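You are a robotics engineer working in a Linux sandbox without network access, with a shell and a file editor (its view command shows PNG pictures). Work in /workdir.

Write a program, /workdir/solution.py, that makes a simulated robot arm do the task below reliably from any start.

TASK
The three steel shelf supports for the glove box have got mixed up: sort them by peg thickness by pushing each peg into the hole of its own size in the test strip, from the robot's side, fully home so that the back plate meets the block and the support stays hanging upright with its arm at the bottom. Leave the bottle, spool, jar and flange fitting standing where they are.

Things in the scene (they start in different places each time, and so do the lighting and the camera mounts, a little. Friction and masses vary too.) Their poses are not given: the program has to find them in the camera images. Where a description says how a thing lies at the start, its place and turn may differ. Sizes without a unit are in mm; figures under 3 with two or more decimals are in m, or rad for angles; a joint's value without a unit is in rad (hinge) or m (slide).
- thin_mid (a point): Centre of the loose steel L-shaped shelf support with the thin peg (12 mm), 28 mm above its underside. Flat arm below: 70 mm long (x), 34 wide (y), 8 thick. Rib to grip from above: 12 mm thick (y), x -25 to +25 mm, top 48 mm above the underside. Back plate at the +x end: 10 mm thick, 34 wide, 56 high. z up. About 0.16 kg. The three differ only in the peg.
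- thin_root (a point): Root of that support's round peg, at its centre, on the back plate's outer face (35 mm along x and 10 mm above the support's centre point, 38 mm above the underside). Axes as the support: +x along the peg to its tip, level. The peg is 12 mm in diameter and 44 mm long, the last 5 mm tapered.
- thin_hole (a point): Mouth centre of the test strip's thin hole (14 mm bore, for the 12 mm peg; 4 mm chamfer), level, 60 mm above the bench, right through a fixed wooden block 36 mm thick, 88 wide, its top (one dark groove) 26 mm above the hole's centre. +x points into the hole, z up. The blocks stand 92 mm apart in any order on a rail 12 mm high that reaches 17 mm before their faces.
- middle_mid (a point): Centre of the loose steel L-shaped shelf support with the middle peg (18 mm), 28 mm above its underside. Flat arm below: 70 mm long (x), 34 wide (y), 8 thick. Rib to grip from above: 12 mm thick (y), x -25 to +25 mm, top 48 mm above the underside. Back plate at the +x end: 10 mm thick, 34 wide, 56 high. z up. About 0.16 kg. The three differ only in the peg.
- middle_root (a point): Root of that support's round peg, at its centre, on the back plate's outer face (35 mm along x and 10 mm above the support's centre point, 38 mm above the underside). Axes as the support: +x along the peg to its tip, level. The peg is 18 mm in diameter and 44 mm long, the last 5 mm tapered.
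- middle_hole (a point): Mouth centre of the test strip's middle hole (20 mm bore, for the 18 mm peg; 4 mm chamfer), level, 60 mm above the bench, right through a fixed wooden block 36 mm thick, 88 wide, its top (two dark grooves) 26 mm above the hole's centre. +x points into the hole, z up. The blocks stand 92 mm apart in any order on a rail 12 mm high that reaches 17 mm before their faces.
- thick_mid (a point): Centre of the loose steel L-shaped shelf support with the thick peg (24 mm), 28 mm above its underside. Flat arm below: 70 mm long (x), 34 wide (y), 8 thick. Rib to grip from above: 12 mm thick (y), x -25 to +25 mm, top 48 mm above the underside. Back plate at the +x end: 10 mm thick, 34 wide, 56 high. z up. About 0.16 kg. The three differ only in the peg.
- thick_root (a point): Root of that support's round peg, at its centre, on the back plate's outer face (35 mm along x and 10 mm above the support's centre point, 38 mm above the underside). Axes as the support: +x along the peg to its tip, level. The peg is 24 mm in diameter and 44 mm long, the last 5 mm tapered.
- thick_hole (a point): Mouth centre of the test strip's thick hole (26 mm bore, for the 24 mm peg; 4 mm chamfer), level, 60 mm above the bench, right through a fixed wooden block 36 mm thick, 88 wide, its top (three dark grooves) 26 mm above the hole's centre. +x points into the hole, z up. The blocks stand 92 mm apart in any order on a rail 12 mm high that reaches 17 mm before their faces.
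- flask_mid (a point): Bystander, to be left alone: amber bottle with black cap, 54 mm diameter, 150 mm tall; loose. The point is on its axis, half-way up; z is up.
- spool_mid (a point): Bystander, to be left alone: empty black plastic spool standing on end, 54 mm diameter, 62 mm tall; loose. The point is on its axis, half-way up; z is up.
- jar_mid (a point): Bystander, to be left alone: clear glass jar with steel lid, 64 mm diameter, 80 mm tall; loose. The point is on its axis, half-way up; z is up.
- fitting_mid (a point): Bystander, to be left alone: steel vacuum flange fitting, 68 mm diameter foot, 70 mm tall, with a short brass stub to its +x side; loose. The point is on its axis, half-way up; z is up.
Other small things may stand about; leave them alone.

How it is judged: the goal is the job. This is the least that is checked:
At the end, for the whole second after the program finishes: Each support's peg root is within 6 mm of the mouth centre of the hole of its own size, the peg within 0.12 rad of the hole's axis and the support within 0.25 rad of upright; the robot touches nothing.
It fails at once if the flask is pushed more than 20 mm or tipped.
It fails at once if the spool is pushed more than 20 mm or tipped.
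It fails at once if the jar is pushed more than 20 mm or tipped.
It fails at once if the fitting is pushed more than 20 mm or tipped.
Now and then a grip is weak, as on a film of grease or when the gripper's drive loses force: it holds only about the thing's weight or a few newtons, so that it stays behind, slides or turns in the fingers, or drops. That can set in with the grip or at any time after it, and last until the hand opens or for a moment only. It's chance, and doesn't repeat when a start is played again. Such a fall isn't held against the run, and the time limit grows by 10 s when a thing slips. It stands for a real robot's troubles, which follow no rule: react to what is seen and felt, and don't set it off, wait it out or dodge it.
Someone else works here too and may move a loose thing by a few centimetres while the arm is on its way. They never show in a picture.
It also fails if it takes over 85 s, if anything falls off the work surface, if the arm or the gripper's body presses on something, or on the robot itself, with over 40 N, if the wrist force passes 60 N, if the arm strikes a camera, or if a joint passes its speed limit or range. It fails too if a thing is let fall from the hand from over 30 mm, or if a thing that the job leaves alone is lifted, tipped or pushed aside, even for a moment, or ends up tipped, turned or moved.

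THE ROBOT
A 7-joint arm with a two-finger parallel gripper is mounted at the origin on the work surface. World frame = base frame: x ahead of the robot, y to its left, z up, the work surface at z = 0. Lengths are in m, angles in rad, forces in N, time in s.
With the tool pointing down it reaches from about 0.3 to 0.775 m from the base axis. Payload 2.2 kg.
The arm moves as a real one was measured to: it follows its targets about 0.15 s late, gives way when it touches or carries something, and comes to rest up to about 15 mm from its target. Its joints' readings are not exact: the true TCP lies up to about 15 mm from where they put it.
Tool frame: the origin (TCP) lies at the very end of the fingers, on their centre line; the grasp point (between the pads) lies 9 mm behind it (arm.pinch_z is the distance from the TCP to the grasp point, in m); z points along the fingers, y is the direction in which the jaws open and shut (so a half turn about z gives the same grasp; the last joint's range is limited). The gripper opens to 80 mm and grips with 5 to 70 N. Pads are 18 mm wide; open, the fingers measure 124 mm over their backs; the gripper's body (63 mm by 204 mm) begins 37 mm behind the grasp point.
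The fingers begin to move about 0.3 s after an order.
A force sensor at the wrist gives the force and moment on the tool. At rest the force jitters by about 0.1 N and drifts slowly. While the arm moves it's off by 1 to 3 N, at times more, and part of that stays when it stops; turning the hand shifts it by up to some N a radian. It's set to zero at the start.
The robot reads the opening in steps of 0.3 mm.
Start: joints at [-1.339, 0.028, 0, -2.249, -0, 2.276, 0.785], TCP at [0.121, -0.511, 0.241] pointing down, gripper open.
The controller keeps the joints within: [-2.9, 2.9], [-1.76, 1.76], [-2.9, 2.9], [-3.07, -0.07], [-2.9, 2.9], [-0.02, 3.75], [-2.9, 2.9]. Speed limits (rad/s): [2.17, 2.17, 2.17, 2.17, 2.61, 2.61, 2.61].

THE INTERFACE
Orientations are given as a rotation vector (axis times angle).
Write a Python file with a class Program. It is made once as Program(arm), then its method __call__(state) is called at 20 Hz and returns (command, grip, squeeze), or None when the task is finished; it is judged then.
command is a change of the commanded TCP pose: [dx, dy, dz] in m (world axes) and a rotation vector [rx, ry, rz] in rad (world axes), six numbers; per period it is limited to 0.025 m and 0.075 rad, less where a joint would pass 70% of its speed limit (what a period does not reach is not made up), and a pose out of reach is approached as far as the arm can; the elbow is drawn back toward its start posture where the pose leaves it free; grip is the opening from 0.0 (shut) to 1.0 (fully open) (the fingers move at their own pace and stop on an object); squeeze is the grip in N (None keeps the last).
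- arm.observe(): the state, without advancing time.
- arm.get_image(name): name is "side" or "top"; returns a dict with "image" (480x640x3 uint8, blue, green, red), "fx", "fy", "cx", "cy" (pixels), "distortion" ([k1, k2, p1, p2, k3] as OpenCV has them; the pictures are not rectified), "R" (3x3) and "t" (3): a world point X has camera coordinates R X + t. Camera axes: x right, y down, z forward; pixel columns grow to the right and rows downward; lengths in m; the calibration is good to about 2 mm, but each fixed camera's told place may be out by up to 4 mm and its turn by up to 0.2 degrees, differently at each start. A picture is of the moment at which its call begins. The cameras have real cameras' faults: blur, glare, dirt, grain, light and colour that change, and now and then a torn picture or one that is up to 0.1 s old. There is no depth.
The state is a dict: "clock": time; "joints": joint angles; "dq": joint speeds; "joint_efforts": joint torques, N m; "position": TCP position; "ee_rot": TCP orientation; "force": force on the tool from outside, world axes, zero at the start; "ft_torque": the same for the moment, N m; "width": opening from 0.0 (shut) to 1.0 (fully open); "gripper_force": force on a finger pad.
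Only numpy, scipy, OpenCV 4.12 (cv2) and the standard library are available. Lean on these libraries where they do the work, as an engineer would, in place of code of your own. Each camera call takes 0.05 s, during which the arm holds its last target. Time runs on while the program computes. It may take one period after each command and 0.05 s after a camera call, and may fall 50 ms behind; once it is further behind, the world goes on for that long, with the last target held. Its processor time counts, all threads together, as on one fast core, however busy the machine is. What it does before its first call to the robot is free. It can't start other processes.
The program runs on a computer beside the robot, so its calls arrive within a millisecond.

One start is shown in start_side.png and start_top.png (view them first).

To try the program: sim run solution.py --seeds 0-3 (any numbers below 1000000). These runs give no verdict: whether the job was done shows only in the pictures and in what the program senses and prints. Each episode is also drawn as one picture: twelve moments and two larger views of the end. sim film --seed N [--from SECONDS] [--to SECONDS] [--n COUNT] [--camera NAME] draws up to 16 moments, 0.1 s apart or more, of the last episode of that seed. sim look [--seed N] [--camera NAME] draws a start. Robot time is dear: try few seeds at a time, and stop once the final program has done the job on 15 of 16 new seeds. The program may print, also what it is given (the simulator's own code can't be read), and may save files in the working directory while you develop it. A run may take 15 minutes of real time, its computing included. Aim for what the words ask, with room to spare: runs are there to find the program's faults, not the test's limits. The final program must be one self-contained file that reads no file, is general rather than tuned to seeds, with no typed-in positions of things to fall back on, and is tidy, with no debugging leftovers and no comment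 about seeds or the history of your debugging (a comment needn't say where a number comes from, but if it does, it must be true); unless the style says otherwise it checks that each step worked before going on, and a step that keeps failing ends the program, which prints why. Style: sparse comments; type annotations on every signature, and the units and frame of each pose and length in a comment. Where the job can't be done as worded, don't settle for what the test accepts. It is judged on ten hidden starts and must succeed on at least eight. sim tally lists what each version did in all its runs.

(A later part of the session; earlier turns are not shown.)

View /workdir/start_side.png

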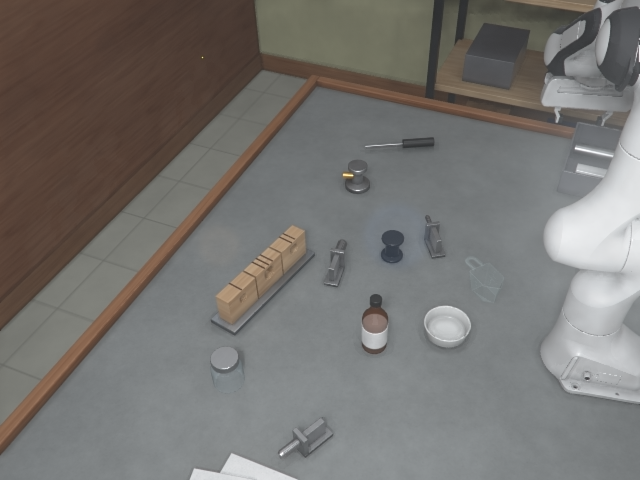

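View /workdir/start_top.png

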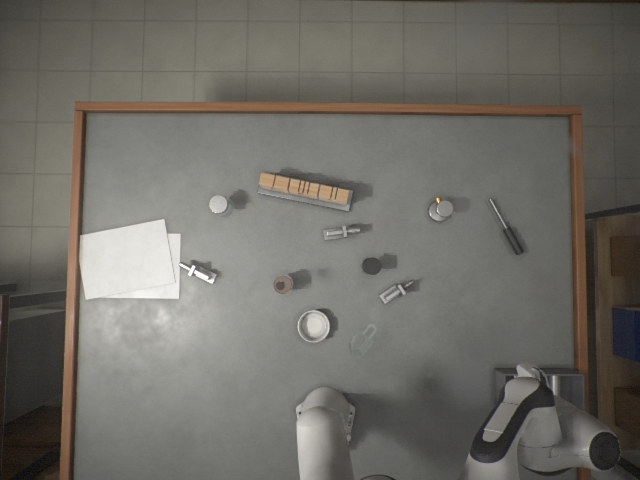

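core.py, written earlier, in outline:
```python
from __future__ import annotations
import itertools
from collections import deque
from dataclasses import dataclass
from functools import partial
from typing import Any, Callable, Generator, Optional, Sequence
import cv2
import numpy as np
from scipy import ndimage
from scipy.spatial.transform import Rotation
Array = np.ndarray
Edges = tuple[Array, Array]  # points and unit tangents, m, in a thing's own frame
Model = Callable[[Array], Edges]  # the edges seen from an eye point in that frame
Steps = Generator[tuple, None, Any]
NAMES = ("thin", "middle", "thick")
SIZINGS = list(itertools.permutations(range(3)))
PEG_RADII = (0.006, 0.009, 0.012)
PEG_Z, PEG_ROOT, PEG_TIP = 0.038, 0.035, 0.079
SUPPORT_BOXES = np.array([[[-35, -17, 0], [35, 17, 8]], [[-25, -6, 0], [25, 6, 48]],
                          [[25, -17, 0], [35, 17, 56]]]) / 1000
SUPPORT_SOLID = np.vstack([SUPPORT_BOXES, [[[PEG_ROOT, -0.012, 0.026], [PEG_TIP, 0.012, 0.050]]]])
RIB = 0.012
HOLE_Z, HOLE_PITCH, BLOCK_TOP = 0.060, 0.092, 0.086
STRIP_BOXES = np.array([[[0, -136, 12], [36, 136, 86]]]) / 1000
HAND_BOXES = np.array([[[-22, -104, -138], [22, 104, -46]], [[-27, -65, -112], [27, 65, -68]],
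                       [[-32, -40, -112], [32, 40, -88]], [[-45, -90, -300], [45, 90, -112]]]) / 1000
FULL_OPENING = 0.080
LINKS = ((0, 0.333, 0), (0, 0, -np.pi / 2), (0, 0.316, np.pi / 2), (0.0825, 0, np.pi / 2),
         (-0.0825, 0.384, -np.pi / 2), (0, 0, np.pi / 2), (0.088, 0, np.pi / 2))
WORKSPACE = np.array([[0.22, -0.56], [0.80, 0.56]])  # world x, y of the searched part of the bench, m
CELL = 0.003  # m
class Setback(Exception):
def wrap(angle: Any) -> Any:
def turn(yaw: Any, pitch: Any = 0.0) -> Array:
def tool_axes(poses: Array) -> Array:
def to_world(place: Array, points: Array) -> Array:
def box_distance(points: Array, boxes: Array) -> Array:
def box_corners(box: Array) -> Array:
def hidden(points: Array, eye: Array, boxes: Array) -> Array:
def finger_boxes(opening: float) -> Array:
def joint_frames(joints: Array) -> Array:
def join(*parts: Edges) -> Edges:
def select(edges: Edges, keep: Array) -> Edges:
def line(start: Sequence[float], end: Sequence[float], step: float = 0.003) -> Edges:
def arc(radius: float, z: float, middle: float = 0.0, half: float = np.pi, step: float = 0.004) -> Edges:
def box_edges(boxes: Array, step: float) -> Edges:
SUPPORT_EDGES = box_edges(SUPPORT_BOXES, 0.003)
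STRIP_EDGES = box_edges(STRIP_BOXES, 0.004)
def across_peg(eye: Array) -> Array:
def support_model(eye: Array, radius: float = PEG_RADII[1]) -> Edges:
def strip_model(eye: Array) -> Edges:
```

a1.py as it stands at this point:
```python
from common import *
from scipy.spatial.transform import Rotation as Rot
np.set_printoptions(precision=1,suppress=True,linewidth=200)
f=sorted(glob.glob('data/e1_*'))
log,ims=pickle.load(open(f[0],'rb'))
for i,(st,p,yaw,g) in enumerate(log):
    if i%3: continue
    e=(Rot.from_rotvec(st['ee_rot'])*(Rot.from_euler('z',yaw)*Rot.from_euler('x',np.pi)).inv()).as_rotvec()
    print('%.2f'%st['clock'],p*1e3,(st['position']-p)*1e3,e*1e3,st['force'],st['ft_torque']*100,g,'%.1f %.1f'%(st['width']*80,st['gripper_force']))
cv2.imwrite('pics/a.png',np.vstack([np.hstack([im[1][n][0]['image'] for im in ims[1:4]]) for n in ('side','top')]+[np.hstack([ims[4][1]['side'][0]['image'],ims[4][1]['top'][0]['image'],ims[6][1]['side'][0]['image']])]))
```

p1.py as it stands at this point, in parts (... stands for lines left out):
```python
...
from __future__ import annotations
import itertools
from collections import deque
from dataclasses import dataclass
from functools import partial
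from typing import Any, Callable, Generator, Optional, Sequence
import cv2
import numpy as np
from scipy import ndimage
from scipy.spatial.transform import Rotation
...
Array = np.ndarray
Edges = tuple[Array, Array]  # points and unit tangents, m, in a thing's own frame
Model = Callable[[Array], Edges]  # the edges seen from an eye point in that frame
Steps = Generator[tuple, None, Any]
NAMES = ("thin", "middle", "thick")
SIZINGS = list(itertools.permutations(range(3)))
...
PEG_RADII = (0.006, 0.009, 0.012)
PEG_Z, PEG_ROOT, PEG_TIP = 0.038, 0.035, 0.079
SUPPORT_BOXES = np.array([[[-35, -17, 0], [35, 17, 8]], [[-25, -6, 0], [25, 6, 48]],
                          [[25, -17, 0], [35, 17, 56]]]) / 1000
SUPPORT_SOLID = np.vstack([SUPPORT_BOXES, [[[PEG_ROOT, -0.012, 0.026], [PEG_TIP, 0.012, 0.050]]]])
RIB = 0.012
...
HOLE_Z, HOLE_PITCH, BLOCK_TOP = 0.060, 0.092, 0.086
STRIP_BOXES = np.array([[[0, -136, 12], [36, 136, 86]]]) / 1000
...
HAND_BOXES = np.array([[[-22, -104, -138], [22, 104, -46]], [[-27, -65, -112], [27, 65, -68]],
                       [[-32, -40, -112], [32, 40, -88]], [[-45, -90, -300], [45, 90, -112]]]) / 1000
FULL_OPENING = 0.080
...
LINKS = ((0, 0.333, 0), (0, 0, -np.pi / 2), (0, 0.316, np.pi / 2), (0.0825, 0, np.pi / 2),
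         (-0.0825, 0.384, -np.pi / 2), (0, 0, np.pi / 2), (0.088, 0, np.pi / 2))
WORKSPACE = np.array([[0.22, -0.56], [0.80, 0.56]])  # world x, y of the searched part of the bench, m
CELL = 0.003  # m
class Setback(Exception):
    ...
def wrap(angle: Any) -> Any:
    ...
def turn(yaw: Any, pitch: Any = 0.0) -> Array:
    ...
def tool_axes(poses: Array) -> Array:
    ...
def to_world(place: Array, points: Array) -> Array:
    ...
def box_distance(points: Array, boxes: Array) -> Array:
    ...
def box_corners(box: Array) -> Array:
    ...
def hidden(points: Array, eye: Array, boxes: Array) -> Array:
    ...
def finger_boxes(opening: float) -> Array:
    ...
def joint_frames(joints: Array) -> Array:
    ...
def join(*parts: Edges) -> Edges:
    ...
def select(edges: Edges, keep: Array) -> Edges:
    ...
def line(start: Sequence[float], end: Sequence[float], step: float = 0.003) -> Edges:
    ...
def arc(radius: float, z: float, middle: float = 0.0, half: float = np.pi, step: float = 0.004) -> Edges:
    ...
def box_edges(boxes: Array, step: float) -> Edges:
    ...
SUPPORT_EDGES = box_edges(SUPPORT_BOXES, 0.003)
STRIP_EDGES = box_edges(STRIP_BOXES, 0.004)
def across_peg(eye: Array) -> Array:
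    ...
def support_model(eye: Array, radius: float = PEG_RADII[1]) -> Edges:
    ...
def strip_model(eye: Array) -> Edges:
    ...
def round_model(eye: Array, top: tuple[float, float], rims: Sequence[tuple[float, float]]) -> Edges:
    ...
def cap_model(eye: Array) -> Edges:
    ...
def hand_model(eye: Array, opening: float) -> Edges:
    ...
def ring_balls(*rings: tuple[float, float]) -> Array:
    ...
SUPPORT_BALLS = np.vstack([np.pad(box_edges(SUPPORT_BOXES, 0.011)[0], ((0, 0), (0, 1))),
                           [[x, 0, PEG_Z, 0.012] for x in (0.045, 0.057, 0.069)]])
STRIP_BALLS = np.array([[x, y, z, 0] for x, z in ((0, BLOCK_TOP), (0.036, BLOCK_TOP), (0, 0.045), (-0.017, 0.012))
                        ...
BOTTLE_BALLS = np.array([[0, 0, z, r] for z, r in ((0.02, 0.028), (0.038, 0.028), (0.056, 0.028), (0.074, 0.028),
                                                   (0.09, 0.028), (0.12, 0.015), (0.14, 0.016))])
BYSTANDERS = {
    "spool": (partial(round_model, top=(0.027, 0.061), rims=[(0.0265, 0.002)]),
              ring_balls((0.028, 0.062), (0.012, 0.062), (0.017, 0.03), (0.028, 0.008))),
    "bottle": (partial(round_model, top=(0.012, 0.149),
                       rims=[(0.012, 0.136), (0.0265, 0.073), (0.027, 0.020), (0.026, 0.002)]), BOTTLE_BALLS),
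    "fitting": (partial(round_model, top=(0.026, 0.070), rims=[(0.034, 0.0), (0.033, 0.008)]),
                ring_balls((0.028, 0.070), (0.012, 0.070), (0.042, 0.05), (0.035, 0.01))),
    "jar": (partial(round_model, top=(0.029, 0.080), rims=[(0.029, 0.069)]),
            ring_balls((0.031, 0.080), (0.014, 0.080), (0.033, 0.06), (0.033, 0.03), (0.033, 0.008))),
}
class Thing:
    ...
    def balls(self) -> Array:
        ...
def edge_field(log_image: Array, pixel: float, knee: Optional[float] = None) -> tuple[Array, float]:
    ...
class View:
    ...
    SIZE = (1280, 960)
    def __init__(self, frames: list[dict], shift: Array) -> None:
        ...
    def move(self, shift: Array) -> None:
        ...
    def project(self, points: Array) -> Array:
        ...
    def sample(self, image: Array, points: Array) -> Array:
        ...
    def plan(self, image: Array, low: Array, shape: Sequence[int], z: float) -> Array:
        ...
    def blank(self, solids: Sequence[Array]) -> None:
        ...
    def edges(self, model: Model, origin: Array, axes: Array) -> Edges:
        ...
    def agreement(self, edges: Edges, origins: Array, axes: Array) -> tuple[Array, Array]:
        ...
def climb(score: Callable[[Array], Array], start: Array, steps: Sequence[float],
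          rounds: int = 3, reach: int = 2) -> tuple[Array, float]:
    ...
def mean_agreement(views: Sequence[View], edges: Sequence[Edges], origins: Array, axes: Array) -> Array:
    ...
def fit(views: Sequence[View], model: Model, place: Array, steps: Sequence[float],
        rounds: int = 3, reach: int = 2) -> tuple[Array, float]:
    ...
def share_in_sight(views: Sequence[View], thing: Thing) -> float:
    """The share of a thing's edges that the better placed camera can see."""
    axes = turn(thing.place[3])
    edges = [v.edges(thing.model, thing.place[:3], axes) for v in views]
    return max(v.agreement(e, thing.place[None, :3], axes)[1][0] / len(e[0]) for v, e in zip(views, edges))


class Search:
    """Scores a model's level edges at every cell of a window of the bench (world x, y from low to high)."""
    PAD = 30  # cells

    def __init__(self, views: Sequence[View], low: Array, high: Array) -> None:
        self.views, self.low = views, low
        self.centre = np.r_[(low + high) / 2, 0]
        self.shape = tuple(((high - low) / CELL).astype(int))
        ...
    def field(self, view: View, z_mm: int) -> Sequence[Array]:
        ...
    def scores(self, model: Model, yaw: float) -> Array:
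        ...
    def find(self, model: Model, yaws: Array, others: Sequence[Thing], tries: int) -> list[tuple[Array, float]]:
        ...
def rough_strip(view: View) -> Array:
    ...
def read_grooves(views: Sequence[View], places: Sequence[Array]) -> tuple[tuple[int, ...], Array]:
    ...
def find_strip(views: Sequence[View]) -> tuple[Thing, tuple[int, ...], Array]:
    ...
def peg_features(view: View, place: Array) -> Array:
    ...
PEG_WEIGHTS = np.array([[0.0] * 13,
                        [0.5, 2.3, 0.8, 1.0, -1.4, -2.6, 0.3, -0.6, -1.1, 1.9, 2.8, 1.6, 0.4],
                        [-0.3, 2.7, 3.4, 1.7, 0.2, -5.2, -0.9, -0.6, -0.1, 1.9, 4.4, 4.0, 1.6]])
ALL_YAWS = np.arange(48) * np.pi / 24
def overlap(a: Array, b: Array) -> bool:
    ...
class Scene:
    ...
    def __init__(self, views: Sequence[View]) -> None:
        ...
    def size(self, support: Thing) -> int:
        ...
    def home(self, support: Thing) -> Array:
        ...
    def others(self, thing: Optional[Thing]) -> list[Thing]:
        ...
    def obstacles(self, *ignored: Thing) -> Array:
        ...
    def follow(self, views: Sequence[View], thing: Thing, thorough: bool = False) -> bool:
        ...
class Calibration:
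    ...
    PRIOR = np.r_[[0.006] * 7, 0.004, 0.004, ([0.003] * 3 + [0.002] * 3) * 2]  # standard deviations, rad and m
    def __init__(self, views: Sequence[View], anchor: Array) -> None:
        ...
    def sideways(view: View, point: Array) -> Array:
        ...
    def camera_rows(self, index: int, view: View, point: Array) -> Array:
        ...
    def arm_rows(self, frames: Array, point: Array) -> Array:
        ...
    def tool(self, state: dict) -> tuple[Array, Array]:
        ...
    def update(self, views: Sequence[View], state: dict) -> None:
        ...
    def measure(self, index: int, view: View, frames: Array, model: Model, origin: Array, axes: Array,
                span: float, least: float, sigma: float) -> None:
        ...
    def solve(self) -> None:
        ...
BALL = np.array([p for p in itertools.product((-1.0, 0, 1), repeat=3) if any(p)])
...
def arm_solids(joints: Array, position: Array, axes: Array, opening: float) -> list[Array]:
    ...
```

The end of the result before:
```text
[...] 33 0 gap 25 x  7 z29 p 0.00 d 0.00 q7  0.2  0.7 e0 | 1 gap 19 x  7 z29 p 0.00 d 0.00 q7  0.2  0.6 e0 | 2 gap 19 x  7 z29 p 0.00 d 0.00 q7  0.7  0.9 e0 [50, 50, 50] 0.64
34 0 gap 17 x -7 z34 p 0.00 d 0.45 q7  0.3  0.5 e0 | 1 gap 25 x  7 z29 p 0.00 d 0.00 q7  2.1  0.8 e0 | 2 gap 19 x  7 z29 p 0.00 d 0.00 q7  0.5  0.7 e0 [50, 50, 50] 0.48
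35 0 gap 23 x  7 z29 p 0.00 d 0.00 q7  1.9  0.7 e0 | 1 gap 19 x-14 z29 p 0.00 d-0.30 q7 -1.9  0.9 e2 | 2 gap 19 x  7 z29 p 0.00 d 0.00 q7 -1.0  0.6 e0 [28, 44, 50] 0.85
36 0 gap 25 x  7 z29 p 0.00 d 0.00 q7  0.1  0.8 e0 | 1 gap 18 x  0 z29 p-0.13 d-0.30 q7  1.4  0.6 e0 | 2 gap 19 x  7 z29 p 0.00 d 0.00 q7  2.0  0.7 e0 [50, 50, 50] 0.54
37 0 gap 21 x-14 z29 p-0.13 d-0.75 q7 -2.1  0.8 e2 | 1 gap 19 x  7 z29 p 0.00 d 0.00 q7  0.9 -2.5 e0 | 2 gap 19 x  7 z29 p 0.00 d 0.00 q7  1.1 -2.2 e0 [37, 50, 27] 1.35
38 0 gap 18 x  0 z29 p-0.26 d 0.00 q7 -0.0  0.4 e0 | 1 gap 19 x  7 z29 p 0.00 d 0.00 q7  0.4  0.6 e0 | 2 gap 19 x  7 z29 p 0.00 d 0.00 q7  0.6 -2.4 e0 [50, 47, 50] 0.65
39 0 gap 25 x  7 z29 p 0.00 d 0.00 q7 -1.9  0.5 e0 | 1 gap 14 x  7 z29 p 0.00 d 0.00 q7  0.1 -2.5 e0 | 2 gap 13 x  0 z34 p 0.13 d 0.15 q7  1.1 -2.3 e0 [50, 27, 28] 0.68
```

```bash
cd /workdir; mkdir -p runs; cat > hook.py <<'E'


import pickle, time, traceback
np.set_printoptions(precision=1, suppress=True, linewidth=200)
Base = Program
class Spy:
    def __init__(s, arm): s.arm = arm; s.frames = []
    def get_image(s, n):
        f = s.arm.get_image(n); s.frames.append((n, f)); return f
    def observe(s): return s.arm.observe()
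class Program(Base):
    def __init__(s, arm):
        super().__init__(Spy(arm)); s.log = []; s.looks = []; s.tag = ''; s.text=[]
    def say(s, t):
        s.text.append(t); super().say(t)
    def look(s, count=1):
        v = super().look(count)
        s.looks.append(dict(tag=s.tag, st=s.robot.state, n=len(s.arm.frames), count=count, tool=s.robot.tool(), pose=s.robot.pose(), est=s.robot.calibration.estimate.copy(), rows=len(s.robot.calibration.rows), grip=getattr(s, 'g', None), places=[t.place.copy() for t in s.scene.others(None)], sup=getattr(s,'cur',None)))
        return v
    def survey(s):
        yield from super().survey()
        o = sorted(s.scene.odds.values()); s.say(f'strip {s.scene.strip.place*1e3} holes {s.scene.holes} margin {o[-1]-o[-2]:.1f} ' + ' '.join(f'{s.scene.size(t)}:{t.place*1e3}' for t in s.scene.supports))
    def pick(s, sup, grasp):
        s.tag = 'pick'; s.cur=s.scene.supports.index(sup); s.say(f'pick {s.scene.size(sup)} gap {grasp.gap*1e3:.0f} grip {grasp.grip*1e3} twist {wrap(2*(grasp.pose[3]-sup.place[3]))/2:.2f}')
        g = yield from super().pick(sup, grasp)
        s.say(f'  gripped {g*1e3} w {s.robot.width()*1e3:.1f} F {s.robot.state["gripper_force"]:.0f}'); return g
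    def check_grip(s, sup, g):
        s.tag = 'held'; s.g = g.copy(); return super().check_grip(sup, g)
    def insert(s, *a):
        s.say(f'  insert {s.way_in[1:]}'); r = yield from super().insert(*a)
        d = s.debug_insert; s.say(f'  reached {d[0]*1e3:.1f} tip {d[1]*1e3-[0,0,0]} give {d[2]*1e3} F {d[3]}'); return r
    def inspect(s):
        s.tag = 'inspect'; return (yield from super().inspect())
    def recover(s):
        s.tag = 'recover'; return (yield from super().recover())
    def __call__(s, st):
        try: r = super().__call__(st)
        except Exception: traceback.print_exc(); r = None
        s.log.append((st, s.robot.reference.copy(), s.robot.pose(), s.robot.zero.copy(), s.robot.holding))
        if r is None or st['clock'] > 92:
            fr = [(n, {**f, 'image': cv2.imencode('.png', f['image'], [cv2.IMWRITE_PNG_COMPRESSION, 1])[1]}) for n, f in s.arm.frames]
            name = '/workdir/runs/r%d.pkl' % (time.time_ns() // 10**6 % 10**8); print(name, s.robot.calibration.estimate[:9]*1e3)
            pickle.dump(dict(frames=fr, log=s.log, looks=s.looks, shifts=s.scene.shifts, text=s.text), open(name, 'wb')); return None
        return r
E
cat > mk.sh <<'E'
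cd /workdir; cat p1.py p2.py p3.py > core.py; cat core.py hook.py > dev.py
E
sh mk.sh; time sim run dev.py --seeds 6-7
```

```text
seed 6: ran (62.1 s, 5.5 s of it while the program computed)
  peaks (forces smoothed over 0.04 s; joint_speed as a share of its limit): {'wrist_N': 17.02, 'joint_speed': 0.67}
  printed:
      0.3 s: strip [671.2  98.3   0.  -53.6] holes (2, 0, 1) margin 5.7 2:[431.   52.    0.  301.8] 1:[ 550.   264.     0.  2798.9] 0:[ 408.  -165.5    0.  4057.9]
      0.3 s: pick 0 gap 25 grip [ 7. 29.  0.  0.] twist 0.00
      8.5 s:   gripped [ 7.  29.3 -6.8  0. ] w 11.4 F 60
     13.9 s:   insert (0.01, 0.0)
     19.6 s:   reached 43.8 tip [-0.1 -2.4  1.1] give [-0.  -0.9  2.1] F [-14.   -0.8   4. ]
     21.1 s: the thin support is home
     21.1 s: pick 1 gap 19 grip [   7.    29.     0.  3141.6] twist 0.00
     27.3 s:   gripped [   6.1   30.7   -1.6 3141.6] w 11.4 F 60
     33.7 s:   insert (0.01, 0.0)
     39.2 s:   reached 45.2 tip [-0.1 -1.6  1.3] give [-0.  -0.8  1.4] F [-14.1  -1.2   3.5]
     40.7 s: the middle support is home
     40.7 s: pick 2 gap 13 grip [   7.    29.     0.  3141.6] twist 0.00
     47.5 s:   gripped [   7.2   27.8    1.2 3141.6] w 11.4 F 60
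     51.0 s:   insert (0.01, 0.0)
     56.2 s:   reached 43.5 tip [-0.1 -1.3  1.2] give [-0.  -0.6  2.1] F [-14.   -0.2   4. ]
     57.6 s: the thick support is home
     60.0 s: the thick support [-0.4 -1.  -1.5] 0.28 0.37
     60.0 s: the middle support [-1.5 -0.1 -7. ] 0.27 0.34
     60.0 s: the thin support [-1.  -0.6 -7. ] 0.29 0.32
     60.0 s: all three supports hang in their holes
    /workdir/runs/r21012363.pkl [ 4.1  9.8  3.   0.8  4.   0.   0.1 -1.  -0.9]
seed 7: ran (62.77 s, 4.87 s of it while the program computed)
  peaks (forces smoothed over 0.04 s; joint_speed as a share of its limit): {'wrist_N': 15.73, 'joint_speed': 0.64}
  printed:
      0.3 s: strip [ 623.2   26.6    0.  -107.5] holes (2, 1, 0) margin 5.5 1:[ 493.5  232.5    0.  5769.6] 2:[472.5 -14.5   0.  976.3] 0:[ 561.  -298.5    0.  2387.1]
      0.3 s: pick 0 gap 25 grip [   7.    29.     0.  3141.6] twist 0.00
      9.0 s:   gripped [   6.5   28.9    2.7 3141.6] w 11.4 F 60
     15.6 s:   insert (0.01, 0.0)
     21.1 s:   reached 45.6 tip [-0.1 -1.1 -0.4] give [-0.  -0.2  0.7] F [-13.9   0.6   3.1]
     22.5 s: the thin support is home
     22.5 s: pick 2 gap 25 grip [ 7. 29.  0.  0.] twist 0.00
     30.2 s:   gripped [ 7.2 28.1 -3.6  0. ] w 11.4 F 60
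     34.4 s:   insert (0.01, 0.0)
     39.4 s:   reached 45.6 tip [-0.  -0.1  0.2] give [-0.  -0.4  2.2] F [-13.8   1.    3.7]
     40.9 s: the thick support is home
     40.9 s: pick 1 gap 16 grip [ 7. 29.  0.  0.] twist 0.00
     47.6 s:   gripped [ 7.5 28.8 -2.9  0. ] w 11.4 F 60
     51.1 s:   insert (0.01, 0.0)
     56.8 s:   reached 44.9 tip [-0.1 -0.7  0.3] give [-0.  -0.3  1.5] F [-13.8   0.4   3.5]
     58.2 s: the middle support is home
     60.6 s: the middle support [-0.1 -3.5 -0.5] 0.29 0.42
     60.6 s: the thick support [-0.1  1.   1.5] 0.33 0.41
     60.6 s: the thin support [-2.5  0.2 -6. ] 0.34 0.34
     60.6 s: all three supports hang in their holes
    /workdir/runs/r21016323.pkl [ 4.   9.6  4.9  0.7  2.5  1.6 -0.  -0.8 -1.3]
seed 6 drawn, picture: /workdir/pics/film_48_6.png
seed 7 drawn, picture: /workdir/pics/film_48_7.png
2 run

real	4m14.511s
user	0m0.071s
sys	0m0.026s
```

View /workdir/pics/film_48_6.png

```bash
cd /workdir; cat > rl.py <<'E'
import pickle,glob,sys,time
from core import *
np.set_printoptions(precision=1,suppress=True,linewidth=220)
def load(f):
    d=pickle.load(open(f,'rb'))
    for n,fr in d['frames']: fr['image']=cv2.imdecode(fr['image'],1)
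    return d
def views(d,L,blank=True):
    fr=d['frames'][L['n']-2*L['count']:L['n']]
    vs=[View([f for n,f in fr if n==name],s) for name,s in zip(('top','side'),d['shifts'])]
    if blank:
        for v in vs: v.blank(arm_solids(L['st']['joints'],*L['tool'],L['st']['width']*.08))
    return vs
def pic(v,p,pts=None,s=90,f=2):
    im=np.clip(v.undistort(v.image),0,255).astype(np.uint8); c=v.project(np.array(p)).round()
    im[(cv2.morphologyEx(v.clear,cv2.MORPH_GRADIENT,np.ones((2,2),np.uint8))>0)]=(255,128,0)
    im=cv2.resize(cv2.getRectSubPix(im,(2*s,2*s),tuple(c-.5)),None,fx=f,fy=f,interpolation=cv2.INTER_CUBIC)
    if pts is not None:
        for q in (v.project(pts)-c+s+.5)*f-.5: cv2.circle(im,(int(round(q[0])),int(round(q[1]))),0,(0,0,255),-1)
    return im
def trace(d,a,b,k=2):
    for st,ref,pose,z,h in d['log'][::k]:
        if a<=st['clock']<=b: print('%.2f'%st['clock'],ref*1e3,(pose-ref)*1e3,st['force']-z,'%.1f %.0f'%(st['width']*80,st['gripper_force']))
E
cat > v1.py <<'E'
from rl import *
rows=[]
for f in sorted(glob.glob('runs/*'))[:2]:
    d=load(f);row=[]
    for L in d['looks']:
        if L['tag']=='held':
            v=views(d,L)[1];pl=place_of(L['pose'],L['grip'])
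            row.append(pic(v,to_world(pl,np.array([.02,0,.03])),to_world(pl,v.edges(support_model,pl[:3],turn(pl[3]))[0]),70,3))
    v=views(d,L)[1]; row.append(pic(v,L['places'][0][:3]+[-.03,0,.05],None,105,2))
    rows.append(np.hstack(row))
cv2.imwrite('pics/a.png',np.vstack(rows))
trace(load(sorted(glob.glob('runs/*'))[0]),0,22,3)
E
python3 v1.py
```

View /workdir/pics/a.png

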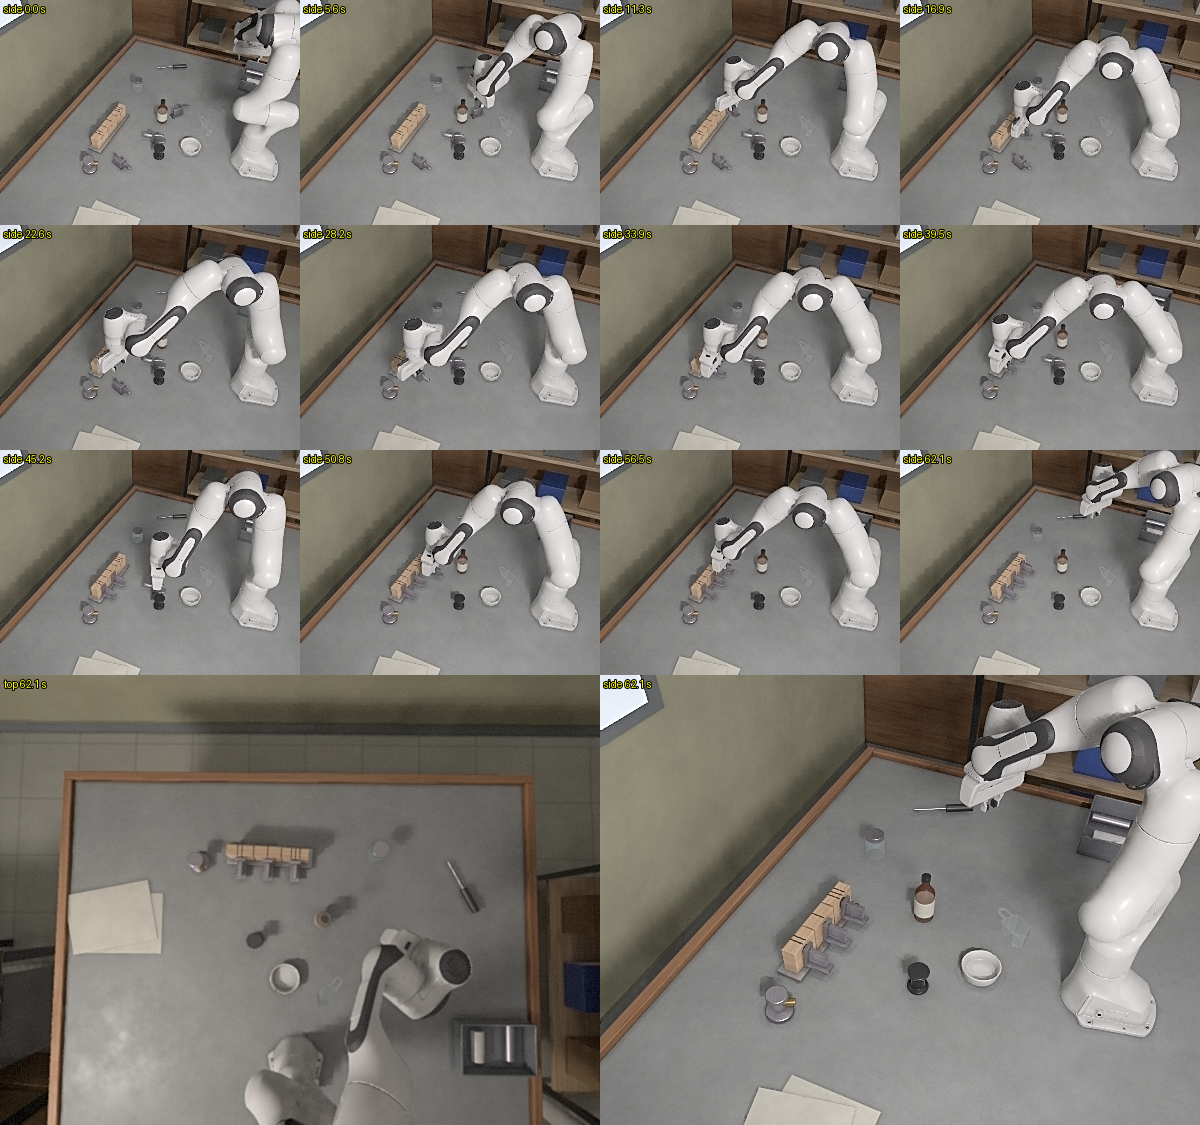

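```text
0.00 [  120.6  -510.9   239.5 -1339.      3.1] [ 0.  0. -0.  0.  0.] [0. 0. 0.] 80.1 0
1.70 [  129.8  -499.8   237.5 -1367.9     3. ] [ -9.2 -11.1   2.   28.9   0.1] [ 0.   0.  -0.1] 80.1 0
1.85 [  152.9  -472.1   232.5 -1440.2     2.7] [-30.4 -37.4   6.3  96.6   2.2] [-1.5 -1.2  0.9] 80.1 0
2.00 [  188.3  -429.6   224.8 -1550.9     2.4] [-48.8 -63.7   7.1 161.3  13.3] [-1.1 -1.6 -0.1] 69.3 0
2.15 [  225.2  -385.3   216.8 -1666.5     2. ] [-49.8 -71.4   5.9 188.7  19.1] [-0.6 -0.6 -0.2] 54.4 0
2.30 [  262.2  -341.    208.7 -1782.1     1.6] [-45.2 -67.1   6.7 197.   17.4] [0.4 1.1 0.4] 44.8 0
2.45 [  299.1  -296.6   200.7 -1897.8     1.1] [-46.3 -63.9   8.7 197.4  11.3] [-1.  -0.1  0.2] 43.9 0
2.60 [  336.   -252.3   192.7 -2013.4     0.7] [-48.6 -63.    9.9 195.4   5.5] [-0.  -0.6  1.1] 43.9 0
2.75 [  371.4  -209.8   185.  -2124.1     0.4] [-48.1 -60.6  10.8 189.2  -0.4] [-0.1 -0.8 -1.1] 43.9 0
2.90 [  394.5  -182.1   180.  -2196.4     0.1] [-37.8 -42.7  10.1 148.   -8.8] [-0.2 -0.1 -0.9] 43.9 0
3.05 [  403.7  -171.1   178.  -2225.3     0. ] [-19.5 -15.7   5.5  87.4  -7.5] [0.9 2.  0. ] 43.9 0
3.20 [  403.7  -171.1   178.  -2225.3     0. ] [-3.4  1.5  3.6 36.9  0. ] [1.3 1.4 0.8] 43.9 0
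3.35 [  403.7  -171.1   178.  -2225.3     0. ] [-0.5  3.1  1.3 21.5  2.8] [0.4 0.4 0.1] 43.9 0
3.50 [  403.7  -171.1   178.  -2225.3     0. ] [-1.6 -0.5  0.3 11.2  3.2] [ 0.1 -0.4 -0. ] 43.9 0
3.65 [  403.7  -171.1   178.  -2225.3     0. ] [-1.1 -1.3 -0.1  2.9  1.9] [-0.1 -0.4 -0.2] 43.9 0
4.17 [  403.7  -171.    173.4 -2225.9     0. ] [-0.3  0.6  1.8 -3.8  0.2] [ 0.  -0.1 -0.1] 43.9 0
4.32 [  403.7  -170.8   154.9 -2228.4     0. ] [ 0.  -0.4 19.2  2.  -2.9] [ 0.3 -0.1  1.1] 43.9 0
4.47 [  403.7  -170.6   127.3 -2232.2     0. ] [-0.7 -1.6 34.8  6.3 -6.2] [ 0.1 -0.1  0.9] 43.9 0
4.62 [  403.7  -170.4   104.2 -2235.3     0. ] [-1.5 -1.5 33.1  8.1 -6.6] [ 0.1 -0.1  0.4] 43.9 0
4.77 [  403.7  -170.3    95.  -2236.5     0. ] [-2.8  0.6 13.8  5.4 -1.8] [ 0.7 -0.7 -0.1] 43.9 0
4.92 [  403.7  -170.3    95.  -2236.5     0. ] [-5.5  2.4 -6.3 -1.   3.9] [ 0.2  0.2 -1.3] 43.9 0
5.07 [  403.7  -170.3    95.  -2236.5     0. ] [-4.1  1.6 -9.9 -3.   4.6] [-0.1 -0.4  0.1] 43.9 0
5.22 [  403.7  -170.3    95.  -2236.5     0. ] [-1.   1.  -8.4 -2.3  3.6] [-0.1 -0.1 -0.1] 43.9 0
5.37 [  403.7  -170.3    95.  -2236.5     0. ] [ 0.6  0.7 -7.6 -2.   1.9] [ 0.2 -0.2 -0.1] 43.9 0
5.89 [  403.7  -170.2    90.4 -2235.4     0. ] [ 2.   0.1 -0.8 -1.9 -0.8] [ 0.2 -0.1  0.1] 43.9 0
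6.04 [  403.6  -170.     73.3 -2231.3     0. ] [ 2.9 -1.1 16.5 -4.6 -1.4] [-0.1  0.1  0.1] 43.9 0
6.19 [  403.5  -169.8    64.  -2229.      0. ] [ 5.9 -2.7 22.5 -1.1 -2.7] [-0.2  0.1  1.4] 43.9 0
6.34 [  403.5  -169.8    62.1 -2229.      0. ] [ 2.7 -0.8  9.5  0.1 -2.6] [-0.4  0.7 -0.2] 43.9 0
6.49 [  403.5  -169.8    54.3 -2229.      0. ] [-0.6  0.5  8.1 -2.1 -1.6] [-0.3  0.3 -0.4] 43.9 0
6.64 [  403.5  -169.8    42.6 -2229.      0. ] [-0.1 -0.  18.  -2.5 -0.8] [-0.3 -0.2  0.4] 43.9 0
6.79 [  403.5  -169.8    32.9 -2229.      0. ] [-0.5  0.5 20.6 -1.7  1.2] [ 0.2 -0.1  1.3] 43.9 0
6.94 [  403.5  -169.8    29.  -2229.      0. ] [-1.9  1.1 12.3  0.1  2.2] [-0.   0.6  0.7] 43.9 0
7.09 [  403.5  -169.8    29.  -2229.      0. ] [-1.6  0.8  3.1 -0.5  1.4] [-0.3  0.2 -0.2] 43.9 0
7.24 [  403.5  -169.8    29.  -2229.      0. ] [-0.4  0.1  0.7  0.1 -0.4] [-0.1  0.  -0.1] 43.9 0
7.39 [  403.5  -169.8    29.  -2229.      0. ] [ 0.1 -0.3  0.9  1.4 -2.3] [-0.1  0.2  0.3] 43.9 0
7.54 [  403.5  -169.8    29.  -2229.      0. ] [ 0.5 -0.5  0.9  2.6 -3.7] [ 0.1 -0.   0.2] 43.9 0
7.69 [  403.5  -169.8    29.  -2229.      0. ] [ 0.8 -0.7  1.   3.4 -4.6] [0.1 0.2 0.3] 43.9 0
7.84 [  403.5  -169.8    29.  -2229.      0. ] [ 0.9 -0.9  0.7  3.7 -5. ] [-0.   0.1  0.3] 43.9 0
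7.99 [  403.5  -169.8    29.  -2229.      0. ] [ 0.8 -1.   0.3  4.  -5.8] [-0.   0.2  0.2] 43.9 0
8.14 [  403.5  -169.8    29.  -2229.      0. ] [ 0.8 -1.   0.3  3.6 -6.6] [-0.1 -0.   0.3] 33.1 0
8.29 [  403.5  -169.8    29.  -2229.      0. ] [ 0.9 -0.9  0.2  1.4 -6.8] [-0.1  0.   0.1] 18.4 0
8.44 [  403.5  -169.8    29.  -2229.      0. ] [ 1.1 -0.9  0.3 -1.1 -6.8] [-0.5  0.3  2. ] 11.4 60
8.59 [  403.5  -169.8    30.4 -2229.     -0.1] [ 1.2 -0.9 -1.1 -3.7 -6.7] [-0.7  0.2  2.7] 11.4 60
8.74 [  403.5  -169.8    43.1 -2229.     -0.9] [  1.2  -0.9 -13.8  -8.1  -5.3] [0.  0.7 2.2] 11.4 60
8.89 [  403.5  -169.8    68.4 -2229.     -2.5] [ -0.4  -0.8 -38.5 -20.8  -2. ] [-0.7  0.2 -2.6] 11.4 60
9.04 [  403.5  -169.8    97.9 -2229.     -4.3] [ -1.4  -2.1 -56.3 -23.5  -4.8] [-0.2 -0.3 -3. ] 11.4 60
9.19 [  403.5  -169.8   123.2 -2229.     -5.9] [  2.4  -3.4 -51.1 -19.   -6.1] [ 0.7 -0.8 -1. ] 11.4 60
9.34 [  403.5  -169.8   135.9 -2229.     -6.7] [  2.9  -2.5 -29.4 -12.7  -5.2] [ 1.2  0.1 -1.5] 11.4 60
9.49 [  403.5  -169.8   137.3 -2229.     -6.8] [ 0.1 -0.6 -8.5 -6.  -1.9] [-0.   0.3 -0.8] 11.4 60
9.64 [  411.9  -172.2   137.3 -2181.1    -6.8] [-10.7   3.9  -2.4 -48.2   1.4] [-0.7  0.3 -1.3] 11.4 60
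9.79 [  433.1  -178.3   137.3 -2061.1    -6.8] [ -30.8   10.6   -3.2 -141.     1.3] [-0.9  0.4 -1.8] 11.4 60
9.94 [  465.4  -187.7   137.3 -1877.1    -6.8] [ -48.5   16.8   -0.2 -239.5    4.2] [-1.7  0.6 -2. ] 11.4 60
10.09 [  499.2  -197.4   137.3 -1685.2    -6.8] [ -53.9   19.2    3.6 -284.7    5.3] [-1.1  0.7 -0.6] 11.4 60
10.24 [  533.   -207.1   137.3 -1493.2    -6.8] [ -53.5   19.3    3.4 -297.7    3.6] [-0.3 -0.5 -0.1] 11.4 60
10.39 [  565.4  -214.1   137.3 -1301.3    -6.8] [ -51.6   17.4    0.3 -299.4   -2.1] [-1.2  0.  -3.3] 11.4 60
10.54 [  586.1  -198.5   137.3 -1109.3    -6.8] [ -38.8   -6.2   -1.6 -299.2   -9.3] [ 1.4  0.7 -2.3] 11.4 60
10.69 [ 593.8 -157.5  137.3 -917.4   -6.8] [ -19.7  -45.1   -5.  -302.6  -13.8] [ 0.6 -3.6 -2.2] 11.4 60
10.84 [ 592.8  -99.7  137.3 -725.4   -6.8] [  -1.9  -73.9   -7.1 -304.7  -16.2] [-1.3 -1.8 -2.4] 11.4 60
10.99 [ 591.8  -41.9  137.3 -533.5   -6.8] [   8.9  -76.9   -5.9 -304.6  -16.7] [ 0.7 -0.6 -1.4] 11.4 60
11.14 [ 590.8   16.   137.3 -341.5   -6.8] [   8.2  -70.6   -6.4 -302.1  -11.4] [ 1.3  0.7 -1.3] 11.4 60
11.29 [ 590.    66.6  137.3 -173.6   -6.8] [   4.8  -63.6   -4.7 -278.6  -12.5] [-1.8 -0.5 -1.1] 11.4 60
11.44 [589.5  95.5 137.3 -77.6  -6.8] [   1.7  -38.4   -3.2 -192.8  -17. ] [-0.5  1.4 -1.2] 11.4 60
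11.59 [589.4 102.7 137.3 -53.6  -6.8] [ -4.2  -6.3  -4.8 -82.3 -16.2] [-0.8  1.1 -1.2] 11.4 60
11.74 [589.4 102.7 137.3 -53.6  -6.8] [ -7.    8.3  -5.7 -14.9 -15.4] [-0.8  1.7 -1.7] 11.4 60
11.89 [589.4 102.7 137.3 -53.6  -6.8] [ -5.6   4.6  -5.8   3.8 -17.2] [-0.9 -0.1 -1.5] 11.4 60
12.04 [589.4 102.7 137.3 -53.6  -6.8] [ -2.1  -0.4  -4.4  11.6 -22.8] [-0.7 -0.  -1.7] 11.4 60
12.19 [589.4 102.7 137.3 -53.6  -6.8] [  0.2  -1.5  -2.4  13.7 -21.4] [-0.5  0.1 -1.8] 11.4 60
12.34 [589.4 102.7 131.6 -53.6  -6.8] [  1.1  -0.6   5.1  10.1 -13.4] [-0.5 -0.1 -1.6] 11.4 60
12.49 [589.4 102.7 117.4 -53.6  -6.8] [  2.8   0.2  19.1   3.3 -12.8] [ 0.1  0.4 -0.7] 11.4 60
12.64 [589.4 102.7  97.6 -53.6  -6.8] [-0.3 -1.  28.6 -2.3  4.3] [-0.5 -0.7 -0.4] 11.4 60
12.79 [589.4 102.7  77.7 -53.6  -6.8] [-2.9 -0.8 27.7 -3.2 16.9] [-1.6 -0.  -1.3] 11.4 60
12.94 [589.4 102.7  60.7 -53.6  -6.8] [-3.5 -0.  21.9 -3.6 16.3] [-0.4  0.1 -1.8] 11.4 60
13.09 [589.4 102.7  52.2 -53.6  -6.8] [-1.8  0.2 12.9 -4.1  7.6] [-0.3 -0.  -2.3] 11.4 60
13.24 [589.4 102.7  51.3 -53.6  -6.8] [ 1.4  0.1  4.  -3.5  2.1] [-0.3 -0.  -2.4] 11.4 60
13.39 [589.4 102.7  51.3 -53.6  -6.8] [ 2.1  0.1  0.4 -1.2  2.6] [-0.7  0.1 -2.3] 11.4 60
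13.54 [589.4 102.7  51.3 -53.6  -6.8] [ 2.9  0.5  0.7 -0.2  1.3] [-0.5  0.2 -1.6] 11.4 60
13.69 [589.4 102.7  51.3 -53.6  -6.8] [2.8 0.4 0.3 0.4 2.1] [-0.7 -0.  -1.9] 11.4 60
13.84 [589.4 102.7  51.3 -53.6  -6.8] [ 1.4  2.2 -0.5  5.2  2.4] [-0.6  0.  -1.6] 11.4 60
14.57 [589.4 102.7  51.3 -53.6  -6.8] [ 1.5  2.1 -0.6  4.9  2.1] [-0.7  0.1 -1.7] 11.4 60
14.72 [589.4 102.7  51.3 -53.6  -6.8] [ 1.6  1.4 -0.8  3.5  2. ] [-0.5  0.1 -1.6] 11.4 60
14.88 [589.4 102.7  51.3 -53.6  -6.8] [ 1.6  0.9 -1.2  2.5  1.8] [-0.5  0.1 -1.7] 11.4 60
15.03 [589.4 102.7  51.3 -53.6  -6.8] [ 1.6  1.  -1.4  2.   1.5] [-0.7  0.2 -1.5] 11.4 60
15.18 [589.4 102.7  51.3 -53.6  -6.8] [ 1.5  0.8 -1.8  1.1  0.9] [-0.6  0.2 -1.7] 11.4 60
15.32 [589.4 102.7  51.3 -53.6  -6.8] [ 1.4  0.4 -2.1  0.3  0.3] [-0.6  0.1 -1.7] 11.4 60
15.47 [589.4 102.7  51.3 -53.6  -6.8] [ 1.4  0.2 -2.2 -0.2 -0. ] [-0.6  0.2 -1.7] 11.4 60
15.62 [589.4 102.7  51.3 -53.6  -6.8] [ 1.2  0.2 -1.6 -0.2 -0.4] [-0.5  0.2 -1.7] 11.4 60
15.78 [589.4 102.7  51.3 -53.6  -6.8] [ 0.7  0.1 -0.4 -0.1 -1.1] [-0.4  0.2 -1.7] 11.4 60
15.93 [592.9 102.5  51.3 -53.6  -6.8] [-3.6  0.2  0.5  0.  -1.2] [-0.1 -0.  -0. ] 11.4 60
16.07 [596.5 102.3  51.3 -53.6  -6.8] [-8.3 -0.7 -0.4  0.8  1.2] [-0.8  0.1 -0.1] 11.4 60
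16.23 [600.1 102.2  51.3 -53.6  -6.8] [-11.7  -1.8  -0.5   1.9   1.5] [-0.4 -0.2  0.1] 11.4 60
16.38 [603.7 102.   51.3 -53.6  -6.8] [-13.9  -1.9   0.4   2.1  -0.8] [-0.4 -0.1 -0.2] 11.4 60
16.52 [607.3 101.8  51.3 -53.6  -6.8] [-14.3  -1.1   2.7   1.   -6.8] [-0.  -0.1  0.2] 11.4 60
16.68 [610.9 101.6  51.3 -53.6  -6.8] [-14.7  -0.4   4.1  -0.6 -11.9] [-0.   0.1  0.2] 11.4 60
16.82 [614.5 101.4  51.3 -53.6  -6.8] [-15.1  -0.1   3.   -1.8 -11.1] [-0.3  0.1  0.1] 11.4 60
16.98 [618.1 101.2  51.3 -53.6  -6.8] [-15.1   0.1   1.   -2.4  -7.3] [-0.5 -0.4  0.1] 11.4 60
17.12 [621.7 101.   51.3 -53.6  -6.8] [-14.9  -0.4  -0.2  -4.2  -3.4] [-0.2 -0.7  0.2] 11.4 60
17.27 [626.9 100.7  51.3 -53.6  -6.8] [-16.1  -0.3  -0.   -4.7  -2.7] [-0.6 -0.5  0.4] 11.4 60
17.43 [632.9 100.4  51.3 -53.6  -6.8] [-18.2  -0.1   0.3  -5.4  -1.8] [-0.7 -0.3  0.1] 11.4 60
17.57 [638.9 100.1  51.3 -53.6  -6.8] [-18.7   0.    0.5  -6.1  -1.5] [-0.  -0.7 -0.2] 11.4 60
17.73 [644.9  99.8  51.3 -53.6  -6.8] [-18.6  -0.1   0.3  -6.9  -1.5] [-0.2 -0.5  0.3] 11.4 60
17.88 [650.9  99.4  51.3 -53.6  -6.8] [-18.6  -0.2   0.2  -7.9  -1.4] [ 0.1 -0.7  0.6] 11.4 60
18.02 [655.3  99.2  51.3 -53.6  -6.8] [-17.1  -0.2   0.2  -8.6  -1.2] [-0.7 -0.8  0.4] 11.4 60
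18.18 [658.8  98.9  51.5 -53.6  -6.8] [-15.7  -0.3  -0.1  -9.3   0.7] [-4.5 -1.5  4.9] 11.4 60
18.32 [662.4  98.6  51.8 -53.6  -6.8] [-19.3  -0.1  -0.1  -9.2  10. ] [-6.5 -1.2  2.5] 11.4 60
18.48 [665.9  98.2  52.2 -53.6  -6.8] [-22.8   0.2  -0.3  -9.7  17.1] [-9.5 -1.   3.3] 11.4 60
18.62 [667.8  97.9  52.7 -53.6  -6.8] [-24.7   0.4  -0.6 -10.2  24.9] [-12.4  -0.9   3.6] 11.4 60
18.77 [668.   97.6  53.3 -53.6  -6.8] [-25.    0.6  -0.9 -10.5  30.9] [-14.   -0.8   4. ] 11.4 60
18.93 [663.   97.2  54.6 -53.6  -6.8] [-20.    0.9  -1.9 -10.5  32.7] [-15.8  -1.1   2.8] 11.4 60
19.07 [657.5  96.6  55.5 -53.6  -6.8] [-14.4   1.6  -2.7 -10.8  32.7] [-16.1  -1.6   2. ] 11.4 60
19.23 [652.5  95.9  56.1 -53.6  -6.8] [ -9.6   2.3  -3.2 -11.1  32.7] [-13.   -1.4   1.1] 11.4 60
19.38 [650.   95.6  55.9 -53.6  -6.8] [ -7.4   2.7  -2.3 -10.9  32.4] [-6.8 -0.6 -1. ] 11.4 60
19.52 [648.6  95.4  55.5 -53.6  -6.8] [ -6.    3.   -1.9 -10.2  29.5] [-5.  -0.3 -1. ] 11.4 60
19.68 [648.3  95.3  55.4 -53.6  -6.8] [-5.6  3.1 -1.8 -9.9 25.4] [-3.8 -0.1 -0.8] 11.4 60
19.82 [648.3  95.3  55.4 -53.6  -6.8] [-5.6  3.2 -1.5 -9.7 23.2] [-3.5 -0.  -0.8] 11.4 60
19.98 [648.3  95.3  55.4 -53.6  -6.8] [-4.8  3.2 -1.  -9.8 19.4] [-0.5  0.2  1.5] 13.7 0
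20.12 [648.3  95.3  56.8 -53.6  -6.8] [ -1.8   2.8   1.5 -10.2   7.6] [ 0.9 -0.2  1.1] 21.6 0
20.27 [648.3  95.3  70.  -53.6  -6.8] [ -1.4   2.5 -10.6  -9.2   6.2] [ 0.6 -0.1  0.8] 21.9 0
20.43 [648.3  95.3  96.2 -53.6  -6.8] [ -1.    1.7 -34.5  -6.    3.5] [ 0.7  0.1 -0.2] 21.9 0
20.57 [648.3  95.3 126.9 -53.6  -6.8] [  1.2   1.4 -46.3  -1.9   0.1] [ 1.4 -0.6  0.4] 21.9 0
20.73 [648.3  95.3 156.1 -53.6  -6.8] [  2.2   1.1 -40.5   0.9  -0.5] [0.7 0.  1.4] 21.9 0
20.88 [648.3  95.3 173.6 -53.6  -6.8] [  0.9   0.4 -22.8   1.8  -0.1] [ 0.4 -0.5  1.8] 21.9 0
21.02 [648.3  95.3 178.  -53.6  -6.8] [  1.1   0.3  -0.8   1.7 -10.8] [ 0.6 -0.4  1.7] 21.9 0
21.18 [644.2 102.  178.  -64.9  -6.5] [  5.6  -6.3  10.1  12.8 -17.9] [ 0.7 -0.2  1.5] 21.9 0
21.32 [ 627.9  128.6  178.  -109.9   -5.5] [ 18.3 -31.6   6.4  58.5 -10.3] [ 1.2 -1.   0.4] 21.9 0
21.48 [ 600.6  173.1  178.  -185.    -3.7] [ 37.  -60.8   1.8 124.9   0.4] [ 2.5 -1.4  0.7] 28.0 0
21.62 [ 572.   219.7  178.  -263.9   -1.9] [ 44.9 -67.1   0.5 149.5   5.4] [ 1.1 -2.1  0.9] 41.7 0
21.77 [ 551.6  253.   178.  -320.2   -0.5] [ 33.4 -46.8   2.2 134.3   8.2] [0.8 0.5 1.4] 43.9 0
21.93 [ 543.4  266.4  178.  -342.7    0. ] [ 11.9 -17.2   4.4  92.2  10.1] [-0.2  2.8  1.5] 43.9 0
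```

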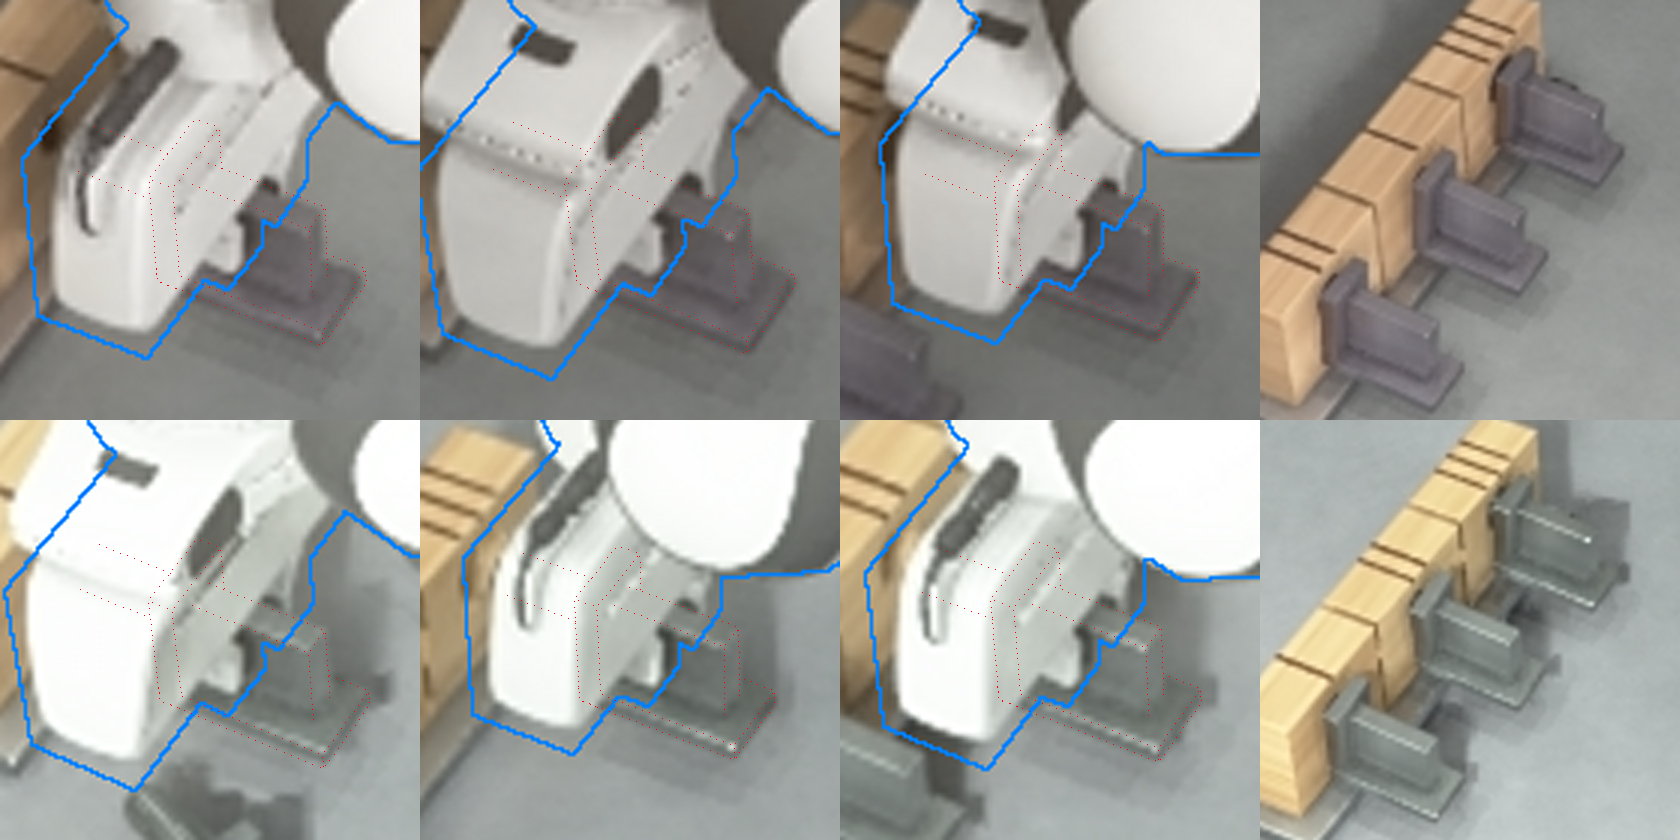

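```bash
cd /workdir; python3 - <<'E'
s=open('p1.py').read()
s=s.replace('''class Search:
''','''def fit_tilted(views: Sequence[View], model: Model, place: Array, pivot: Array, pitches: Sequence[float],
               steps: Sequence[float], reach: int) -> tuple[Array, float, float]:
    """A support's best shift from a place (its own axes, m), its pitch about a pivot in its frame, and the score."""
    level, found = turn(place[3]), []
    for pitch in pitches:
        axes = turn(place[3], pitch)
        origin = to_world(place, pivot) - axes @ pivot
        edges = [v.edges(model, origin, axes) for v in views]
        shift, score = climb(lambda s: mean_agreement(views, edges, origin + s @ level.T, axes), np.zeros(3), steps, 2, reach)
        found.append((shift, pitch, score))
    return max(found, key=lambda f: f[2])


class Search:
''')
open('p1.py','w').write(s)
E
sh mk.sh; cat > v2.py <<'E'
from rl import *
np.set_printoptions(precision=2)
for f in sys.argv[1:] or sorted(glob.glob('runs/*')):
    d=load(f);print(f)
    for L in d['looks']:
        if L['tag']=='held':
            vs=views(d,L);pl=place_of(L['pose'],L['grip']);t=time.time()
            pv=np.array([L['grip'][0],0,L['grip'][1]+.008])
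            a=fit_tilted(vs,support_model,pl,pv,[0],[.0008,.0008,.0008],1)
            b=fit_tilted(vs,support_model,pl,pv,np.arange(-.3,.71,.1),[.002,0,.002],7)
            print(' held',a[0]*1e3,'%.2f'%a[2],'|',b[0]*1e3,'%.2f %.2f'%b[1:],'%.2f'%share_in_sight(vs,Thing('',support_model,None,pl)),'%.2f'%(time.time()-t))
        if L['tag']=='inspect':
            vs=views(d,L)
            for pl in L['places'][5:]:
                b=fit_tilted(vs,hung_model,pl,np.array([PEG_ROOT,0,PEG_Z]),np.arange(-.2,.05,.02),[.001,.001,.001],2)
                print(' hung',b[0]*1e3,'%.2f %.2f'%b[1:])
E
python3 v2.py
```

```text
runs/r21012363.pkl
 held [ 0.8  1.6 -1.6] 0.26 | [ 2.  0. -5.] 0.00 0.26 0.44 0.16
 held [-0.8  0.8 -1.2] 0.29 | [ 0.  0. -3.] 0.00 0.29 0.45 0.20
 held [-0.4  1.2 -1.2] 0.27 | [ 0.  0. -3.] 0.00 0.27 0.45 0.11
 hung [-2.5 -0.5 -2. ] -0.10 0.34
 hung [-2.  -0.5 -3. ] -0.10 0.31
 hung [-3.  0. -2.] -0.10 0.34
runs/r21016323.pkl
 held [ 0.4 -1.2 -1.2] 0.25 | [-1.  0.  1.] 0.00 0.25 0.45 0.09
 held [-1.6  0.8 -1.6] 0.27 | [-2.  0. -3.] 0.00 0.27 0.45 0.12
 held [-0.4  0.4 -1.6] 0.26 | [ 0.  0. -2.] 0.00 0.26 0.45 0.10
 hung [-1.5 -3.  -3. ] -0.08 0.32
 hung [-2.5  0.5 -1.5] -0.10 0.36
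 hung [-2.  0. -3.] -0.08 0.35
```

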